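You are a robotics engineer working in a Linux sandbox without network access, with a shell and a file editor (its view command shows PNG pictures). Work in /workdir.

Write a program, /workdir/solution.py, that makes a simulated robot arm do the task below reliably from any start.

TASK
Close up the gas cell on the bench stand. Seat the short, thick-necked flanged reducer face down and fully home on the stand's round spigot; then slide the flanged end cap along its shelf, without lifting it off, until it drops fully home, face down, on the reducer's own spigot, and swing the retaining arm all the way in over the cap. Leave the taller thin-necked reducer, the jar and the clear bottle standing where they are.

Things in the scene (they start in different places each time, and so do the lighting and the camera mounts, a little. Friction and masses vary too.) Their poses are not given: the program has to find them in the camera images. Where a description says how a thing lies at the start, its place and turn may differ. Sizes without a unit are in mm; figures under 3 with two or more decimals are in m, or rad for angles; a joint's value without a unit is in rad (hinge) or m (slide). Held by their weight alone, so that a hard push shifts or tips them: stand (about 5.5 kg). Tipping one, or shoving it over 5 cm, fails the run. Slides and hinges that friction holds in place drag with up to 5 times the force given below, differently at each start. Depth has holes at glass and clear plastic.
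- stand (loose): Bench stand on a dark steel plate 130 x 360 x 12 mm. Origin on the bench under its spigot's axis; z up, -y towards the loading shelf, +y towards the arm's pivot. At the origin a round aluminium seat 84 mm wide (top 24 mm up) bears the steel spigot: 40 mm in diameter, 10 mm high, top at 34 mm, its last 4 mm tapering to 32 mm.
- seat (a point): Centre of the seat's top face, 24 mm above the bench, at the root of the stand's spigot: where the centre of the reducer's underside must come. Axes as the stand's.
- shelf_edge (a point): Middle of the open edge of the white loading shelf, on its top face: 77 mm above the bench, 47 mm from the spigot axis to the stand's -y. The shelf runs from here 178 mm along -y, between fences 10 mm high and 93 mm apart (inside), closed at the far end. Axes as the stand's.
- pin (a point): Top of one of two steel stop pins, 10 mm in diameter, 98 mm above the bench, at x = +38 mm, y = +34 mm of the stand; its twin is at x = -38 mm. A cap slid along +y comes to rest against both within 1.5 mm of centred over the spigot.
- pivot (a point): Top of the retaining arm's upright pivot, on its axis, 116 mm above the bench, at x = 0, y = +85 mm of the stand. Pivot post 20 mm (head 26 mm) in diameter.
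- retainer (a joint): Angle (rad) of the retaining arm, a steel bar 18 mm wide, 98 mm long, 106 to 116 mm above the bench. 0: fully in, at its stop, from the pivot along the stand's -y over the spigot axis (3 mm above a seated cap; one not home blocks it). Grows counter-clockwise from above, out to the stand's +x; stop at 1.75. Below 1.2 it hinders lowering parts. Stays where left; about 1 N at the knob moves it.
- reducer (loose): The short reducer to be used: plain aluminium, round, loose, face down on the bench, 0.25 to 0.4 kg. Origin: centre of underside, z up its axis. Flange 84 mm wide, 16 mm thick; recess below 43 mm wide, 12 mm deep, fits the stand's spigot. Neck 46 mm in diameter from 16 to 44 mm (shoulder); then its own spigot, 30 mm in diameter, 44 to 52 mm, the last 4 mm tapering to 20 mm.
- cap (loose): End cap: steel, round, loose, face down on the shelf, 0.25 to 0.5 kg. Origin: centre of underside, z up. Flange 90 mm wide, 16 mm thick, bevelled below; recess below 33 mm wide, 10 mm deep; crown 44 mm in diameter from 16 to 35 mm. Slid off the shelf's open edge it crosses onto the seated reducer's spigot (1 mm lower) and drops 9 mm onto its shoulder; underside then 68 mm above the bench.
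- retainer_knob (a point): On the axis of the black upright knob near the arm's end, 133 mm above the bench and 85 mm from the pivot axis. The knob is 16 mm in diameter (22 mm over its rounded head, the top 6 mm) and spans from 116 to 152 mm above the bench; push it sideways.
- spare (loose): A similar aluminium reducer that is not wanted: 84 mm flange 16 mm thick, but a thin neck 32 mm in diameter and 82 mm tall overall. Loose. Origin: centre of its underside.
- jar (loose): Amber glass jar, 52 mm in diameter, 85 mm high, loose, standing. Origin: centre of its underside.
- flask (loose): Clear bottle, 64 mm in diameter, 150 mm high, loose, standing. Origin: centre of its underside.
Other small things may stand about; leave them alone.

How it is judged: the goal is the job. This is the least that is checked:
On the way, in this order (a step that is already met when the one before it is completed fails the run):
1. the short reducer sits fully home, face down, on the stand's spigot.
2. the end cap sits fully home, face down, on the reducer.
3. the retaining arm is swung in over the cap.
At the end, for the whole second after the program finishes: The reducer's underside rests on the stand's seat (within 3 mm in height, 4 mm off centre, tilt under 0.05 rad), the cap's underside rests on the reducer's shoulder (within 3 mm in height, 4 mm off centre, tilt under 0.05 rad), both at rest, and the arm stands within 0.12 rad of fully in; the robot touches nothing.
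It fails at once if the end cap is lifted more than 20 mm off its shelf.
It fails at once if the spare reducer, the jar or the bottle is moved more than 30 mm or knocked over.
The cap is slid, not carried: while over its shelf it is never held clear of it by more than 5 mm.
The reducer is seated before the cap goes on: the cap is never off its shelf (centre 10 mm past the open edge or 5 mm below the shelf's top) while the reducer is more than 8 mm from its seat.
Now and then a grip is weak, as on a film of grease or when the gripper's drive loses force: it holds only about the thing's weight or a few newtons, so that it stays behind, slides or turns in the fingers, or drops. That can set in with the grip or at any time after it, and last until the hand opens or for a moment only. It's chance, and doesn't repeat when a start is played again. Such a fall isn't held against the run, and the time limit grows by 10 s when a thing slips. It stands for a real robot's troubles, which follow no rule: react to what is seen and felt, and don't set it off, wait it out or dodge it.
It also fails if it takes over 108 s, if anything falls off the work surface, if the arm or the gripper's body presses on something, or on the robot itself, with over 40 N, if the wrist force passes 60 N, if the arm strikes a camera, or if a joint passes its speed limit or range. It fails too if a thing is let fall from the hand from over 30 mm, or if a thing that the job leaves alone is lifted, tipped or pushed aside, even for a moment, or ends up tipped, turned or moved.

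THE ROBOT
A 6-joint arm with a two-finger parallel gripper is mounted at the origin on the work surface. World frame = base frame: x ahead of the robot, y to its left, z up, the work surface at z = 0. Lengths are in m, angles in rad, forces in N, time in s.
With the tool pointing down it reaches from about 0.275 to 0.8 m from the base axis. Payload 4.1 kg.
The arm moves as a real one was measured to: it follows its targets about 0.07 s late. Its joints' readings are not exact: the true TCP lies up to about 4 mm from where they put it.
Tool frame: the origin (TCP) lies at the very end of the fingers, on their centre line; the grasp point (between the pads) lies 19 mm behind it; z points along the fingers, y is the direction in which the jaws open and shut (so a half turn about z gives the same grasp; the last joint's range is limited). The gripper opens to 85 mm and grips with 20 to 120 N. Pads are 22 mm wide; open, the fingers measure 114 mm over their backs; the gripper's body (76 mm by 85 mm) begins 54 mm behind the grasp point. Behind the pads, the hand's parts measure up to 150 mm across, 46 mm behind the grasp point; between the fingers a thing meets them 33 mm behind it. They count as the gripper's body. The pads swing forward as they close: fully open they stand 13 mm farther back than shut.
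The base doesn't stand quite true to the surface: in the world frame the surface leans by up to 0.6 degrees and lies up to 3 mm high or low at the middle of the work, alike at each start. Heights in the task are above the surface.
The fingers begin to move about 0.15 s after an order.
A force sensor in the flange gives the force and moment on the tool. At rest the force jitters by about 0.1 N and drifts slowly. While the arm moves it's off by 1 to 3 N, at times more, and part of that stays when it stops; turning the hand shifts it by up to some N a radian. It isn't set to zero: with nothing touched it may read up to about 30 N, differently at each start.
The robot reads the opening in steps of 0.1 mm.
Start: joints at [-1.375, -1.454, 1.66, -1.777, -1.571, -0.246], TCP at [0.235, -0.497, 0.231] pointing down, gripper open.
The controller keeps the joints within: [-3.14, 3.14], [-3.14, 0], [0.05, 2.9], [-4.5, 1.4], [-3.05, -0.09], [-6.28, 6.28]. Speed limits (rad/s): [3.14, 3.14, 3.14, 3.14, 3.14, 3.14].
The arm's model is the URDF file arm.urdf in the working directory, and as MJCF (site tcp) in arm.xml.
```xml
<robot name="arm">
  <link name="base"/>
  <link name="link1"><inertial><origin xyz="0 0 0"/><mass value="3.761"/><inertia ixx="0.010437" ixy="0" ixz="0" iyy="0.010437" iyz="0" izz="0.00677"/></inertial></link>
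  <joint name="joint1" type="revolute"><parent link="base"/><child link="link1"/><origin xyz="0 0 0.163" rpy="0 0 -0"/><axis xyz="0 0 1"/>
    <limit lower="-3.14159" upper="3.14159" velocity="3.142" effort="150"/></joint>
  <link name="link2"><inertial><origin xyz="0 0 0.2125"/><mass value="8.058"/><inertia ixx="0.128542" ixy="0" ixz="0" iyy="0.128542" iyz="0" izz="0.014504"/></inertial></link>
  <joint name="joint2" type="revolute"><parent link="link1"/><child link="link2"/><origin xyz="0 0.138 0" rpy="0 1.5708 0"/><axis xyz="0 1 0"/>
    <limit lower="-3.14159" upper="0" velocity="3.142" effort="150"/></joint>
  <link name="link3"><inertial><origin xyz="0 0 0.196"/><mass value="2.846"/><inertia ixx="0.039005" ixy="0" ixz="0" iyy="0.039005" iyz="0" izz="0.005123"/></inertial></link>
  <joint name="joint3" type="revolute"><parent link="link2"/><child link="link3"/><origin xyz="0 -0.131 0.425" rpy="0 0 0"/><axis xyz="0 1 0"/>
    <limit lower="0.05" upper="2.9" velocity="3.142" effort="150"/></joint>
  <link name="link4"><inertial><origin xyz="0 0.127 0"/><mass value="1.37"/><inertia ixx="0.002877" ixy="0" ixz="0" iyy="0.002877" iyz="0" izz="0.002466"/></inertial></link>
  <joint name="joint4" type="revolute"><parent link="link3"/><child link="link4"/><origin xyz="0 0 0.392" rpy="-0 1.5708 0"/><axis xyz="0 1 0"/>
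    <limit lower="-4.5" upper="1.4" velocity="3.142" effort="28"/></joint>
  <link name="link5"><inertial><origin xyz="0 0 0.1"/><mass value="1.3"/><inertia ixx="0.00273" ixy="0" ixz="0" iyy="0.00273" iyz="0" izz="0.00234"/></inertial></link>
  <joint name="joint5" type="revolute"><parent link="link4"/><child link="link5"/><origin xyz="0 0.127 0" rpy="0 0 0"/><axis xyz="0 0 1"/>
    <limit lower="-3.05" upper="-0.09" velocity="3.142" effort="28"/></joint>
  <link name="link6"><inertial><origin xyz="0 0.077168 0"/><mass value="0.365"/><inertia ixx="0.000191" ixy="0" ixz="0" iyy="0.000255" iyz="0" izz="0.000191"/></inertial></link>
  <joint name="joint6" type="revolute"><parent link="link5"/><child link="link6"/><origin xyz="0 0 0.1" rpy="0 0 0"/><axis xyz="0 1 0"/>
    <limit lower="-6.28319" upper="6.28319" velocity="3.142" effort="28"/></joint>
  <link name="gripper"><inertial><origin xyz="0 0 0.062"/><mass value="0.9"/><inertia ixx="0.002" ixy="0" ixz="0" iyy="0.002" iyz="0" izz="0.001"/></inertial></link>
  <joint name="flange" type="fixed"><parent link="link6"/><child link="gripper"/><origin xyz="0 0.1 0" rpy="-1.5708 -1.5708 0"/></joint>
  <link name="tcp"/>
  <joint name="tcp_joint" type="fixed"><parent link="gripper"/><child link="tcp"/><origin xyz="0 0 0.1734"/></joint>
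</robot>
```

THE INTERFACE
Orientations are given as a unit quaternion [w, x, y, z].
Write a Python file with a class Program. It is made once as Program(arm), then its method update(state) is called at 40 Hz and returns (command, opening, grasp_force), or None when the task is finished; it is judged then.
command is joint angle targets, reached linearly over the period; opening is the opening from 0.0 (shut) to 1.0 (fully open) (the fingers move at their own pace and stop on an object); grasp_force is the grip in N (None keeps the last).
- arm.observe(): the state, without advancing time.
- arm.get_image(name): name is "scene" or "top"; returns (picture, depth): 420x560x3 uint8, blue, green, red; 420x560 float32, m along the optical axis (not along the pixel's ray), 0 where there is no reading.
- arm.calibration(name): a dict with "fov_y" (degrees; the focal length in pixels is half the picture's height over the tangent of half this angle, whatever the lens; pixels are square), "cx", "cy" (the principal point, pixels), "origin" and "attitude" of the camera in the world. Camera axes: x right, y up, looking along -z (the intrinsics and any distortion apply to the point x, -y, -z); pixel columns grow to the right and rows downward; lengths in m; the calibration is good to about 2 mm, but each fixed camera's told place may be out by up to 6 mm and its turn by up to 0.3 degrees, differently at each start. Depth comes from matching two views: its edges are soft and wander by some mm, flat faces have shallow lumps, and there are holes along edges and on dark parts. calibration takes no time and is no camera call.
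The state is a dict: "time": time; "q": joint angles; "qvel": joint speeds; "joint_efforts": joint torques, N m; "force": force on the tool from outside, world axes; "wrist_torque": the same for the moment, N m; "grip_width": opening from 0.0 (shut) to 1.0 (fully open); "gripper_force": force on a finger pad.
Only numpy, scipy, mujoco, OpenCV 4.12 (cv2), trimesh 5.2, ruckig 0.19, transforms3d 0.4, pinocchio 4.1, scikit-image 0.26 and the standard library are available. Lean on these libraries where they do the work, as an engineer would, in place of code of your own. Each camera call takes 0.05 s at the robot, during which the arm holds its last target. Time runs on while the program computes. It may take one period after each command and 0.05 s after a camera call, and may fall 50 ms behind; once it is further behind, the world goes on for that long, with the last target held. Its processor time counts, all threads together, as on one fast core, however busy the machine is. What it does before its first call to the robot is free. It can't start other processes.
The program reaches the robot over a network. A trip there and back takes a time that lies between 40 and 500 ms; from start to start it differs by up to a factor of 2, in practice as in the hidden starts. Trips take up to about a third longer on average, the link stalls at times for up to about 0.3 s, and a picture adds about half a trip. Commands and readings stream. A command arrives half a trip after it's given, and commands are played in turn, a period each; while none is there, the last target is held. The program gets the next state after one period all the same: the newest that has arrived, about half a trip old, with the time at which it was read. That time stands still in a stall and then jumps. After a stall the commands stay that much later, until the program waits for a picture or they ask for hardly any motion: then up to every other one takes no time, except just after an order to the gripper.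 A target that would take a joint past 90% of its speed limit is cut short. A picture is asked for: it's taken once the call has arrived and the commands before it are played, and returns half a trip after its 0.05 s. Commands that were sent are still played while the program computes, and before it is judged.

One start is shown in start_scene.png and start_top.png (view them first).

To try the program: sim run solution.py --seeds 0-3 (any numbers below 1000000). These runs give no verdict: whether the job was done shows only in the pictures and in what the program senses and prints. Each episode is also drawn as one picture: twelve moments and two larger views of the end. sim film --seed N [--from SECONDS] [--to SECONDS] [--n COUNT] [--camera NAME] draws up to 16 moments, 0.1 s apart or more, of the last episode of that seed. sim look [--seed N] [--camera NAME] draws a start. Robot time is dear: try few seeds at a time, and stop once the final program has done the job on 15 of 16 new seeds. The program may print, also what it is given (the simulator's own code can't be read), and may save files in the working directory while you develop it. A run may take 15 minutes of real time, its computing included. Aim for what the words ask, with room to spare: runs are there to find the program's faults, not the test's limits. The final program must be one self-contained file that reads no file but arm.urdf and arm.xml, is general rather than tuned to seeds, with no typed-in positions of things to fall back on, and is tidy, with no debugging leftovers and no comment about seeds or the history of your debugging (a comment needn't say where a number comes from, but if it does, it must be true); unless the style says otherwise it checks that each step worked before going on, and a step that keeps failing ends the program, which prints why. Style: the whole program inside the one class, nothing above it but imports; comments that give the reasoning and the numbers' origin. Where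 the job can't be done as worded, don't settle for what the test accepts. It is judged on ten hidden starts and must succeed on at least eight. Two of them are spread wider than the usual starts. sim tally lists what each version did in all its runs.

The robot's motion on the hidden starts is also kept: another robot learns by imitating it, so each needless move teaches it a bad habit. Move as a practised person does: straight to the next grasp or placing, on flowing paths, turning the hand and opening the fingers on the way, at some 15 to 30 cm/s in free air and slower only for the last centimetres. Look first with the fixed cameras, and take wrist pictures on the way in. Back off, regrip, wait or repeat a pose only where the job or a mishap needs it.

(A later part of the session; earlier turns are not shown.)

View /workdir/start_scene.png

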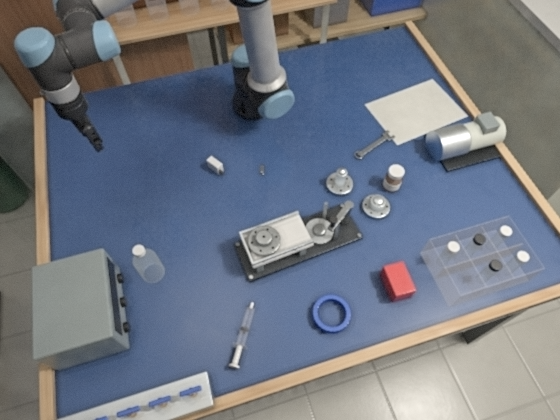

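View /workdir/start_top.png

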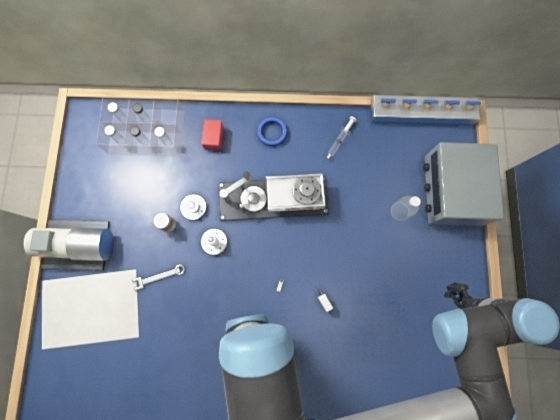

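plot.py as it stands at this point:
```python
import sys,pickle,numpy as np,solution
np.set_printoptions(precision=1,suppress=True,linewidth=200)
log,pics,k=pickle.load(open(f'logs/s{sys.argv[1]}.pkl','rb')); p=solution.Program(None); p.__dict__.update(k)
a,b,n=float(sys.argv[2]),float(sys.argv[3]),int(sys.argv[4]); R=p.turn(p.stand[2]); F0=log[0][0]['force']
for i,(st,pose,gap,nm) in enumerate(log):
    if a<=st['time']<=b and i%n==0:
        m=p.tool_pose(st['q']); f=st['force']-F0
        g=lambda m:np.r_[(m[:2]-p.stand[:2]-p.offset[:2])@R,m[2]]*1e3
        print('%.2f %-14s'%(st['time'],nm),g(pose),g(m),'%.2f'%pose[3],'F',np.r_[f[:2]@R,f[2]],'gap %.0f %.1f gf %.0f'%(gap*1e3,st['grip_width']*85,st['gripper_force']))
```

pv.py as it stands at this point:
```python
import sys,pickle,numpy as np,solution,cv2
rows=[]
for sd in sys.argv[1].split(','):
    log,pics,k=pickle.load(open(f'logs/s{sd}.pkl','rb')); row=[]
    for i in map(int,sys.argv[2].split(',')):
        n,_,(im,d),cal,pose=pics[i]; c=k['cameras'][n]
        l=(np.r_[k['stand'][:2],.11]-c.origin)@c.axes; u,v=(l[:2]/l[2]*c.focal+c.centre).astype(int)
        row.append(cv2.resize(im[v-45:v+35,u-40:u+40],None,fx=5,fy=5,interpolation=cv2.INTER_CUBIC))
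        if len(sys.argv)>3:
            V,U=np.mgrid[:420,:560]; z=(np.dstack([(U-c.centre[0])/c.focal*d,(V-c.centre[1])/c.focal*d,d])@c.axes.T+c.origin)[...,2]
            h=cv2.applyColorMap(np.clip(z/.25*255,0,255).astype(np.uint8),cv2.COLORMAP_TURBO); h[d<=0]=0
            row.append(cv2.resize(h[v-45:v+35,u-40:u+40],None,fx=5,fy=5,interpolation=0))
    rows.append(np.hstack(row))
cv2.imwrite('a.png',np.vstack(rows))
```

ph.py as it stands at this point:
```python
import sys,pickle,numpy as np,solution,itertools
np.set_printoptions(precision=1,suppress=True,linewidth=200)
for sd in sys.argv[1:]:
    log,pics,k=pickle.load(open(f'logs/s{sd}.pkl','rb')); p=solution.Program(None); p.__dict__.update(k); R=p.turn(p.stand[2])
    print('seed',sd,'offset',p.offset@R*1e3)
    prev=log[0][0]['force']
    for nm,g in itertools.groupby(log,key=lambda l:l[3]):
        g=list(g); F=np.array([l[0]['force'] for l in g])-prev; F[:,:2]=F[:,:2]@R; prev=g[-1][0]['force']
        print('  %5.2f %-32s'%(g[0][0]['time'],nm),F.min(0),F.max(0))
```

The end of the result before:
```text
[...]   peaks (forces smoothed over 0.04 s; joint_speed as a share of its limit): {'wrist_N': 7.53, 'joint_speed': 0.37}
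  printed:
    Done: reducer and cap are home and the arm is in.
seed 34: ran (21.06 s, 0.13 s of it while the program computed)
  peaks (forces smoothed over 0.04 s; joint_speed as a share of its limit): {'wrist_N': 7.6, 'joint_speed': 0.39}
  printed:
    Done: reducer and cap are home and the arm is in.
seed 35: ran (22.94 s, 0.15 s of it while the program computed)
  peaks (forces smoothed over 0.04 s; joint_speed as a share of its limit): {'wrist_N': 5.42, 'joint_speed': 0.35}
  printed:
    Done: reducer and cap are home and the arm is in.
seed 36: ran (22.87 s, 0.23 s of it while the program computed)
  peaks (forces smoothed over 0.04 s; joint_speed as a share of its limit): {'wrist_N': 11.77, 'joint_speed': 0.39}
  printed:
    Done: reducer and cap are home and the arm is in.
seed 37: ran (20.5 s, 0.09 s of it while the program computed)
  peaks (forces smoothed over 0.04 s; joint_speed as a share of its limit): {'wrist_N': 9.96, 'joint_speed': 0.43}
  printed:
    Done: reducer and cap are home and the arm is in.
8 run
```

```bash
cd /workdir; python3 ph.py 30 24; python3 plot.py 30 6 10.5 3 | cut -c1-140; python3 pv.py 30,31,32,33 -- 2>/dev/null; python3 - <<'E'
import subprocess,cv2,numpy as np
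ims=[]
for s in range(30,38):
    subprocess.run(['python3','pv.py',str(s),'-1']); ims.append(cv2.imread('a.png'))
cv2.imwrite('a.png',np.vstack([np.hstack(ims[:4]),np.hstack(ims[4:])]))
E
sim film --seed 30 --from 6 --to 13 --n 12
```

View /workdir/a.png

```text
seed 30 offset [-0.6 -1.5]
   0.00 fit_reducer/go                   [-2.6 -4.6 -4.7] [4.  3.7 3.6]
   5.74 fit_reducer/grip/wait            [-0.7 -0.5 -0.2] [ 0.  -0.1  1. ]
   6.13 fit_reducer/go                   [-0.5  0.1 -4.8] [ 2.5  1.8 15.3]
   6.67 fit_reducer/go/brake             [ 0.3 -2.8  0.1] [ 2.2 -0.6  3.1]
   6.86 let_go/wait                      [-1.1 -0.3 -1.1] [-0.   1.3  1.2]
   7.51 stand_back/go                    [-0.6 -3.1 -2.5] [2.  0.3 2.7]
   8.48 fit_reducer/go                   [-3.3 -2.4 -2.1] [0.4 0.7 2.9]
  10.68 fit_reducer/grip/wait            [-0.2 -0.1 -1.2] [ 1.4  0.8 -0.1]
  11.05 fit_reducer/go                   [-2.1 -1.  -5.1] [2.7 2.5 1.9]
  15.46 fit_reducer/let_go/wait          [-0.4 -0.3 -0.7] [0.3 0.9 2.7]
  15.81 slide_cap/go                     [-1.4 -1.6 -1.7] [1.9 2.1 2. ]
  17.26 slide_cap/grip/wait              [ 0.7 -0.2  0.2] [1.1 0.7 1. ]
  17.62 slide_cap/go                     [-1.7 -5.7 -5.1] [1.1 0.9 3.3]
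  19.87 slide_cap/let_go/wait            [-0.6 -0.5 -0.4] [-0.1  0.4  4.1]
  20.32 close_retainer/go                [ -1.8 -10.3  -4.3] [9.6 3.8 1.4]
  23.92 close_retainer/stand_back/go     [-6.1 -0.6 -0.6] [ 0.5 10.6  5.3]
  24.97                                  [-0.2 -0.2  0.2] [-0.2 -0.2  0.2]
seed 24 offset [ 1.5 -2.5]
   0.00 fit_reducer/go                   [-3.8 -2.9 -2.8] [2.9 3.5 2.5]
   7.11 fit_reducer/grip/wait            [-0.2 -2.2  0.3] [8.1 0.5 6.5]
   7.47 fit_reducer/go                   [ -7.8  -1.6 -12.8] [-1.5  3.6  1.9]
  10.48 fit_reducer/put_back/wait        [-0.9  0.3  0.2] [0.3 1.6 1.8]
  10.89 fit_reducer/put_back/go          [-2.1 -2.7 -4. ] [1.5 2.6 2.1]
  19.17 fit_reducer/put_back/go/ease_off [-8.5 -6.1  6.5] [-3.6 -2.4 16.5]
  19.26 let_go/wait                      [ -2.4  -2.2 -17.4] [8.6 7.4 5. ]
  19.59 stand_back/go                    [-1.9 -2.2 -2.2] [2.2 1.  2.3]
  21.01 fit_reducer/go                   [-1.7 -1.4 -1.4] [1.3 2.  1.9]
  23.29 fit_reducer/grip/wait            [-1.6 -1.1 -0.6] [4.7 1.1 6.6]
  23.65 fit_reducer/go                   [-10.2  -0.4 -13.4] [-0.8  3.9 10.9]
  28.97 fit_reducer/go/ease_off          [-4.2  0.7  1.7] [-1.6  1.7  6. ]
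  29.07 fit_reducer/let_go/wait          [ -0.4  -1.6 -13.5] [9.5 0.1 0.5]
  29.39 slide_cap/go                     [-1.9 -2.6 -2.6] [0.9 0.7 2.4]
  30.69 slide_cap/grip/wait              [ 0.1 -1.  -0.3] [ 0.5 -0.7  0.6]
  31.02 slide_cap/go                     [-2.2 -3.3 -3.2] [ 1.5  2.1 12.1]
  32.98 slide_cap/let_go/wait            [-0.2 -0.5 -0.5] [0.4 0.3 3.1]
  33.29 close_retainer/go                [-0.6 -1.8 -3.5] [14.8  5.4  2.2]
  36.79 close_retainer/stand_back/go     [-11.1  -2.   -2.6] [-0.3  2.   4.5]
  37.84                                  [ 0.7 -0.   0.4] [ 0.7 -0.   0.4]
6.04 fit_reducer/grip/wait [  5.8 281.2  18.5] [  5.8 281.2  18.5] -1.53 F [-0.1  0.9  0.7] gap 0 58.7 gf 0
6.11 fit_reducer/grip/wait [  5.8 281.2  18.5] [  5.8 281.2  18.5] -1.53 F [-0.3  0.7  0.7] gap 0 48.8 gf 0
6.19 fit_reducer/go [  5.8 281.2  19.2] [  6.1 281.2  18.8] -1.53 F [0.1 1.  3.9] gap 0 45.0 gf 20
6.27 fit_reducer/go [  5.8 281.2  24.2] [  6.  281.2  18.8] -1.53 F [0.3 0.9 3.6] gap 0 45.0 gf 20
6.34 fit_reducer/go [  5.8 281.2  35.7] [  6.  281.2  18.8] -1.53 F [2.2 1.  0.9] gap 0 44.9 gf 20
6.41 fit_reducer/go [  5.8 281.2  51.5] [  5.7 281.2  19.2] -1.53 F [ 1.2  1.6 -2.8] gap 0 44.9 gf 20
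6.49 fit_reducer/go [  5.8 281.2  68. ] [  5.5 281.2  23.8] -1.53 F [ 0.9  1.8 -3.5] gap 0 44.9 gf 17
6.56 fit_reducer/go [  5.8 281.2  84.5] [  5.4 281.2  32.5] -1.53 F [ 0.8  1.6 -2.7] gap 0 44.9 gf 11
6.63 fit_reducer/go [  5.8 281.2 101. ] [  5.5 281.2  47.4] -1.53 F [-0.7  1.1 -2.2] gap 0 41.5 gf 0
6.72 fit_reducer/go/brake [  5.8 280.6 113.3] [  5.8 281.2  66. ] -1.53 F [ 1.4 -0.8 -0.9] gap 0 28.4 gf 0
6.78 fit_reducer/go/brake [  5.8 279.9 119.3] [  5.8 281.2  80.7] -1.53 F [0.9 0.6 0.6] gap 0 17.8 gf 0
6.86 let_go/wait    [  5.8 279.8 120. ] [  5.9 281.1  97.2] -1.53 F [-0.6  0.3 -1.2] gap 68 5.7 gf 0
6.94 let_go/wait    [  5.8 279.8 120. ] [  6.1 280.7 112. ] -1.53 F [-0.9  0.5  0.2] gap 68 0.0 gf 0
7.02 let_go/wait    [  5.8 279.8 120. ] [  6.1 280.1 119. ] -1.53 F [-0.6  0.7  1. ] gap 68 0.0 gf 0
7.09 let_go/wait    [  5.8 279.8 120. ] [  6.  279.8 120.4] -1.53 F [-0.2  0.8 -0.5] gap 68 0.0 gf 0
7.16 let_go/wait    [  5.8 279.8 120. ] [  5.8 279.8 120.2] -1.53 F [-0.5  1.3 -0.5] gap 68 0.0 gf 0
7.24 let_go/wait    [  5.8 279.8 120. ] [  5.8 279.8 120. ] -1.53 F [-0.1  1.3 -0.6] gap 68 9.6 gf 0
7.32 let_go/wait    [  5.8 279.8 120. ] [  5.8 279.8 120. ] -1.53 F [ 0.   1.3 -0.4] gap 68 20.7 gf 0
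7.39 let_go/wait    [  5.8 279.8 120. ] [  5.7 279.8 120. ] -1.53 F [-0.1  1.5 -0.3] gap 68 31.9 gf 0
7.47 let_go/wait    [  5.8 279.8 120. ] [  5.7 279.8 120. ] -1.53 F [-0.1  1.2 -0.4] gap 68 43.0 gf 0
7.53 stand_back/go  [  5.8 279.8 120.2] [  5.7 279.8 120. ] -1.53 F [-0.1  1.4 -0.6] gap 68 52.9 gf 0
7.61 stand_back/go  [  5.8 279.8 123.3] [  5.8 279.8 120. ] -1.53 F [-0.2  1.2 -0.3] gap 68 63.8 gf 0
7.69 stand_back/go  [  5.8 279.8 132.7] [  5.8 279.8 120. ] -1.53 F [-0.1  1.3 -0.6] gap 68 68.0 gf 0
7.77 stand_back/go  [  5.7 279.8 147.5] [  5.7 279.8 120.2] -1.53 F [ 0.2  1.3 -1.3] gap 68 68.0 gf 0
7.84 stand_back/go  [  5.3 280.1 163.9] [  5.5 279.8 122.9] -1.53 F [ 0.3  0.3 -1.8] gap 68 68.0 gf 0
7.92 stand_back/go  [  3.3 281.8 179.8] [  5.4 279.8 131.3] -1.53 F [ 0.1  1.9 -1.8] gap 68 68.0 gf 0
7.98 stand_back/go  [ -2.  286.1 193.8] [  5.5 279.8 143.7] -1.53 F [-0.1  0.3 -2. ] gap 68 68.0 gf 0
8.07 stand_back/go  [-11.  293.4 203.8] [  5.3 280.2 161.8] -1.53 F [ 1.4 -0.5  0.6] gap 68 68.0 gf 0
8.13 stand_back/go  [-22.6 302.7 208.6] [  3.9 281.4 176.2] -1.53 F [ 1.9 -0.8  1.6] gap 68 68.0 gf 0
8.21 stand_back/go  [-34.7 312.5 209.9] [ -0.6 285.  190.8] -1.53 F [ 0.9 -0.3  2.4] gap 68 68.0 gf 0
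8.28 stand_back/go  [-43.9 319.9 210. ] [ -8.6 291.5 201.8] -1.53 F [ 0.3 -0.8  0.9] gap 68 68.0 gf 0
8.37 stand_back/go  [-48.1 323.2 210. ] [-21.  301.5 208.3] -1.53 F [0.2 0.4 0. ] gap 68 68.0 gf 0
8.44 stand_back/go  [-48.7 323.8 210. ] [-33.  311.3 210. ] -1.53 F [0.2 1.9 1. ] gap 68 68.0 gf 0
9.13 fit_reducer/go [-48.6 323.6 210. ] [-48.7 323.8 210. ] -1.53 F [-0.2  0.4 -0.7] gap 68 68.0 gf 0
9.20 fit_reducer/go [-46.2 321.6 210. ] [-48.7 323.8 210. ] -1.53 F [ 0.   0.3 -0.6] gap 68 68.0 gf 0
9.28 fit_reducer/go [-39.1 315.7 209.8] [-48.7 323.8 210. ] -1.53 F [-0.1  0.5 -0.5] gap 74 68.0 gf 0
9.35 fit_reducer/go [-29.7 307.7 206.7] [-48.5 323.6 210. ] -1.53 F [-0.2  1.2 -0.7] gap 74 68.0 gf 0
9.43 fit_reducer/go [-22.6 301.7 197.3] [-46.  321.5 210.1] -1.53 F [-0.9  0.7 -0.1] gap 74 68.0 gf 0
9.51 fit_reducer/go [-16.5 296.6 185.1] [-39.9 316.5 209.9] -1.53 F [-1.1  0.8  0.3] gap 74 68.0 gf 0
9.58 fit_reducer/go [ -8.5 289.8 174.2] [-30.7 308.9 207.2] -1.53 F [1.5 0.8 0.9] gap 74 68.0 gf 0
9.66 fit_reducer/go [ -0.9 283.3 162.6] [-23.2 302.4 198.6] -1.53 F [0.4 0.3 1.8] gap 74 73.9 gf 0
9.73 fit_reducer/go [  3.4 279.7 148.1] [-17.  297.1 186.7] -1.53 F [-0.9  0.4  0.5] gap 74 74.0 gf 0
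9.81 fit_reducer/go [  4.9 278.5 132.8] [ -9.5 290.7 175.5] -1.53 F [ 0.4  0.2 -0.9] gap 74 74.0 gf 0
9.88 fit_reducer/go [  5.1 278.3 117.7] [ -2.5 284.8 165.3] -1.53 F [ 0.3 -0.3  0.5] gap 74 74.0 gf 0
9.95 fit_reducer/go [  5.1 278.3 102.7] [  2.7 280.4 151.5] -1.53 F [-0.7 -0.   1.7] gap 74 74.0 gf 0
10.03 fit_reducer/go [  5.1 278.3  87.7] [  4.9 278.5 134.6] -1.53 F [-0.3  0.8 -2.7] gap 74 74.0 gf 0
10.11 fit_reducer/go [  5.1 278.3  72.7] [  5.2 278.2 119.4] -1.53 F [-1.5  1.9  0.4] gap 74 74.0 gf 0
10.18 fit_reducer/go [  5.1 278.3  57.7] [  5.2 278.2 106.1] -1.53 F [-0.1  0.1  1.7] gap 74 74.0 gf 0
10.25 fit_reducer/go [  5.1 278.3  43.8] [  5.2 278.3  91.1] -1.53 F [0.3 1.4 1. ] gap 74 74.0 gf 0
10.33 fit_reducer/go [  5.1 278.3  32.8] [  5.2 278.3  74.4] -1.53 F [-0.4  0.7  0.4] gap 74 74.0 gf 0
10.41 fit_reducer/go [  5.1 278.3  25.5] [  5.2 278.3  59.5] -1.53 F [-0.3  0.2  0. ] gap 74 74.0 gf 0
10.48 fit_reducer/go [  5.1 278.3  20.9] [  5.  278.3  45.4] -1.53 F [-0.9 -0.1 -0.5] gap 74 74.0 gf 0
picture: /workdir/pics/part_1_30.png
```

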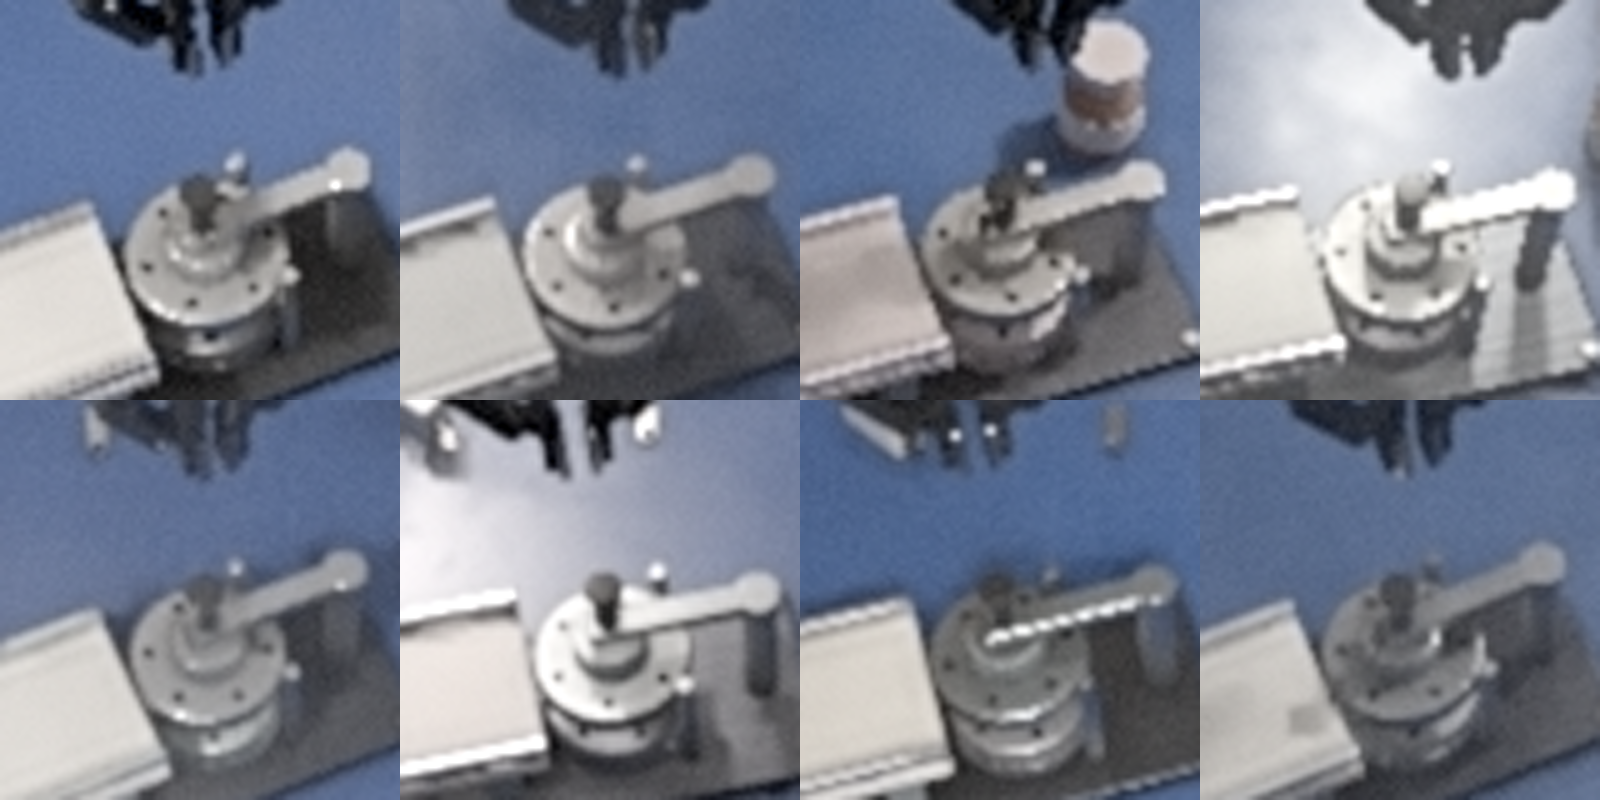

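```bash
cd /workdir; python3 plot.py 24 22.9 23.4 8| cut -c1-120;  python3 plot.py 24 18.6 19.3 3| cut -c1-120; cat > v9.py <<'E'
import pickle,numpy as np,solution,sys,glob,cv2
from types import SimpleNamespace as NS
np.set_printoptions(precision=1,suppress=True,linewidth=220); ims=[]
for sd in list(range(12))+list(range(20,25))+list(range(30,38)):
    log,pics,k=pickle.load(open(f'logs/s{sd}.pkl','rb')); P={x[0]:x for x in pics[:2]}
    p=solution.Program(NS(get_image=lambda n:P[n][2],calibration=lambda n:P[n][3])); p.survey(); V=[p.look('top'),p.look('scene')]
    sc=[p.fit_flange(v,p.stand[:2],.024,.01,rim=.042)[1] for v in V]
    c=[p.fit_flange(v,p.from_stand(p.cap),.093,.01,**p.CAP_FACE) for v in V]
    print(sd,'seat %.2f %.2f'%tuple(sc),'cap %.2f %.2f'%(c[0][1],c[1][1]),'scene-top',p.to_stand(c[1][0])*1e3-p.to_stand(c[0][0])*1e3,'capx',np.array([p.to_stand(x[0])[0] for x in c])*1e3,'ang %.2f'%p.angle)
    X,Y=np.mgrid[.06:-.06:-.0006,.06:-.06:-.0006]; im=cv2.cvtColor(p.brightness(V[1],p.from_stand(np.dstack([X,Y])),.024).astype(np.uint8),cv2.COLOR_GRAY2BGR)
    for a in np.arange(0,6.28,.2): cv2.circle(im,(int(round(100+70*np.cos(a))),int(round(100+70*np.sin(a)))),1,(0,0,255),-1)
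    cv2.putText(im,str(sd),(2,15),0,.5,(0,255,0)); ims.append(im)
cv2.imwrite('a.png',np.vstack([np.hstack(ims[i:i+5]) for i in range(0,25,5)]))
E
python3 v9.py
```

View /workdir/a.png

```text
22.95 fit_reducer/go [-247.7  507.8   34.7] [-247.7  507.9   70.7] -1.57 F [-0.  -0.1  1.3] gap 74 74.0 gf 0
23.15 fit_reducer/go [-247.7  507.8   19.7] [-247.9  507.7   34.9] -1.57 F [ 0.7  1.8 -0.5] gap 74 74.0 gf 0
23.34 fit_reducer/grip/wait [-247.7  507.8   18.5] [-247.9  507.8   19.9] -1.57 F [-0.5  1.4 -0.3] gap 0 74.0 gf 0
18.64 fit_reducer/put_back/go [-243.4  509.5   22.3] [-243.6  509.4   23.6] -1.57 F [ 1.   1.9 -3.6] gap 0 44.9 gf 21
18.71 fit_reducer/put_back/go [-243.4  509.5   21.7] [-243.6  509.3   23.1] -1.57 F [ 1.3  1.  -3.6] gap 0 44.9 gf 21
18.79 fit_reducer/put_back/go [-243.4  509.5   21.1] [-243.6  509.4   22.4] -1.57 F [ 0.6  0.9 -3.2] gap 0 44.9 gf 21
18.87 fit_reducer/put_back/go [-243.4  509.5   20.5] [-243.6  509.4   21.8] -1.57 F [ 0.9  0.6 -3.1] gap 0 44.9 gf 21
18.94 fit_reducer/put_back/go [-243.4  509.5   19.9] [-243.6  509.4   21.2] -1.57 F [ 0.5  1.2 -2.6] gap 0 44.9 gf 21
19.01 fit_reducer/put_back/go [-243.4  509.5   19.3] [-243.6  509.4   20.7] -1.57 F [ 0.4  0.5 -3.4] gap 0 44.9 gf 21
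19.09 fit_reducer/put_back/go [-243.4  509.5   18.8] [-243.6  509.4   20. ] -1.57 F [-0.1  1.1 -3.4] gap 0 44.9 gf 21
19.17 fit_reducer/put_back/go/ease_off [-243.4  509.4   18.8] [-243.6  509.3   19.5] -1.57 F [-3.8 -2.2  5.5] gap 0 44.9
19.24 fit_reducer/put_back/go/ease_off [-243.6  509.3   19.5] [-243.6  509.3   19.3] -1.57 F [-8.7 -5.9 15.4] gap 0 44.9
0 seat 0.86 0.77 cap 0.92 0.80 scene-top [-0.1  0.5] capx [0.5 0.5] ang 1.19
1 seat 0.79 0.62 cap 0.89 0.97 scene-top [-0.1 -0.5] capx [0.5 0.4] ang 0.47
2 seat 0.74 0.54 cap 0.85 0.89 scene-top [-0.7  1.4] capx [ 0.4 -0.3] ang 0.86
3 seat 0.72 0.55 cap 0.87 0.87 scene-top [0.  0.5] capx [0.2 0.2] ang 0.12
4 seat 0.87 0.69 cap 0.91 0.89 scene-top [0. 0.] capx [0.6 0.6] ang 0.89
5 seat 0.67 0.62 cap 0.85 0.90 scene-top [ 1.7 -1.9] capx [-0.8  0.9] ang 0.07
6 seat 0.79 0.72 cap 0.88 0.92 scene-top [-0.5 -0. ] capx [0.7 0.2] ang 1.36
7 seat 0.90 0.55 cap 0.96 0.87 scene-top [-1.4 -0.7] capx [ 1.2 -0.3] ang 0.43
8 seat 0.94 0.58 cap 0.94 0.97 scene-top [-0.1 -0.5] capx [ 0. -0.] ang 1.23
9 seat 0.82 0.59 cap 0.88 0.83 scene-top [-0.7 -1.9] capx [ 0.4 -0.3] ang 1.05
10 seat 0.82 0.63 cap 0.83 0.89 scene-top [-0.4 -1.1] capx [-0.1 -0.5] ang 0.73
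11 seat 0.60 0.48 cap 0.93 0.89 scene-top [-1.  -0.2] capx [ 0.8 -0.1] ang 0.18
20 seat 0.87 0.47 cap 0.88 0.92 scene-top [-1.5  0. ] capx [ 0.2 -1.3] ang 0.57
21 seat 0.86 0.75 cap 0.89 0.91 scene-top [-0.5 -0.1] capx [1.9 1.4] ang 0.91
22 seat 0.87 0.44 cap 0.89 0.91 scene-top [0.6 1. ] capx [0.2 0.8] ang 0.65
23 seat 0.90 0.56 cap 0.93 0.75 scene-top [-0.3 -1.1] capx [-0.8 -1.2] ang 0.64
24 seat 0.83 0.66 cap 0.86 0.95 scene-top [ 0.  -0.5] capx [0.7 0.7] ang 0.82
30 seat 0.86 0.61 cap 0.93 0.92 scene-top [-1. -1.] capx [1.5 0.5] ang 1.12
31 seat 0.87 0.62 cap 0.94 0.96 scene-top [0. 0.] capx [-1. -1.] ang 0.93
32 seat 0.83 0.69 cap 0.87 0.86 scene-top [-1.  -0.1] capx [1.5 0.5] ang 0.95
33 seat 0.69 0.56 cap 0.91 0.92 scene-top [-2.  -0.2] capx [ 0.4 -1.6] ang 0.84
34 seat 0.87 0.45 cap 0.93 0.85 scene-top [-0.8  2.6] capx [1.3 0.4] ang 0.70
35 seat 0.84 0.66 cap 0.93 0.90 scene-top [-1.9  2.8] capx [-0.  -1.9] ang 0.47
36 seat 0.87 0.61 cap 0.89 0.77 scene-top [-1.5 -1.1] capx [ 0.2 -1.3] ang 0.96
37 seat 0.85 0.48 cap 0.85 0.83 scene-top [-1.2 -1.9] capx [-0.1 -1.2] ang 0.47
```

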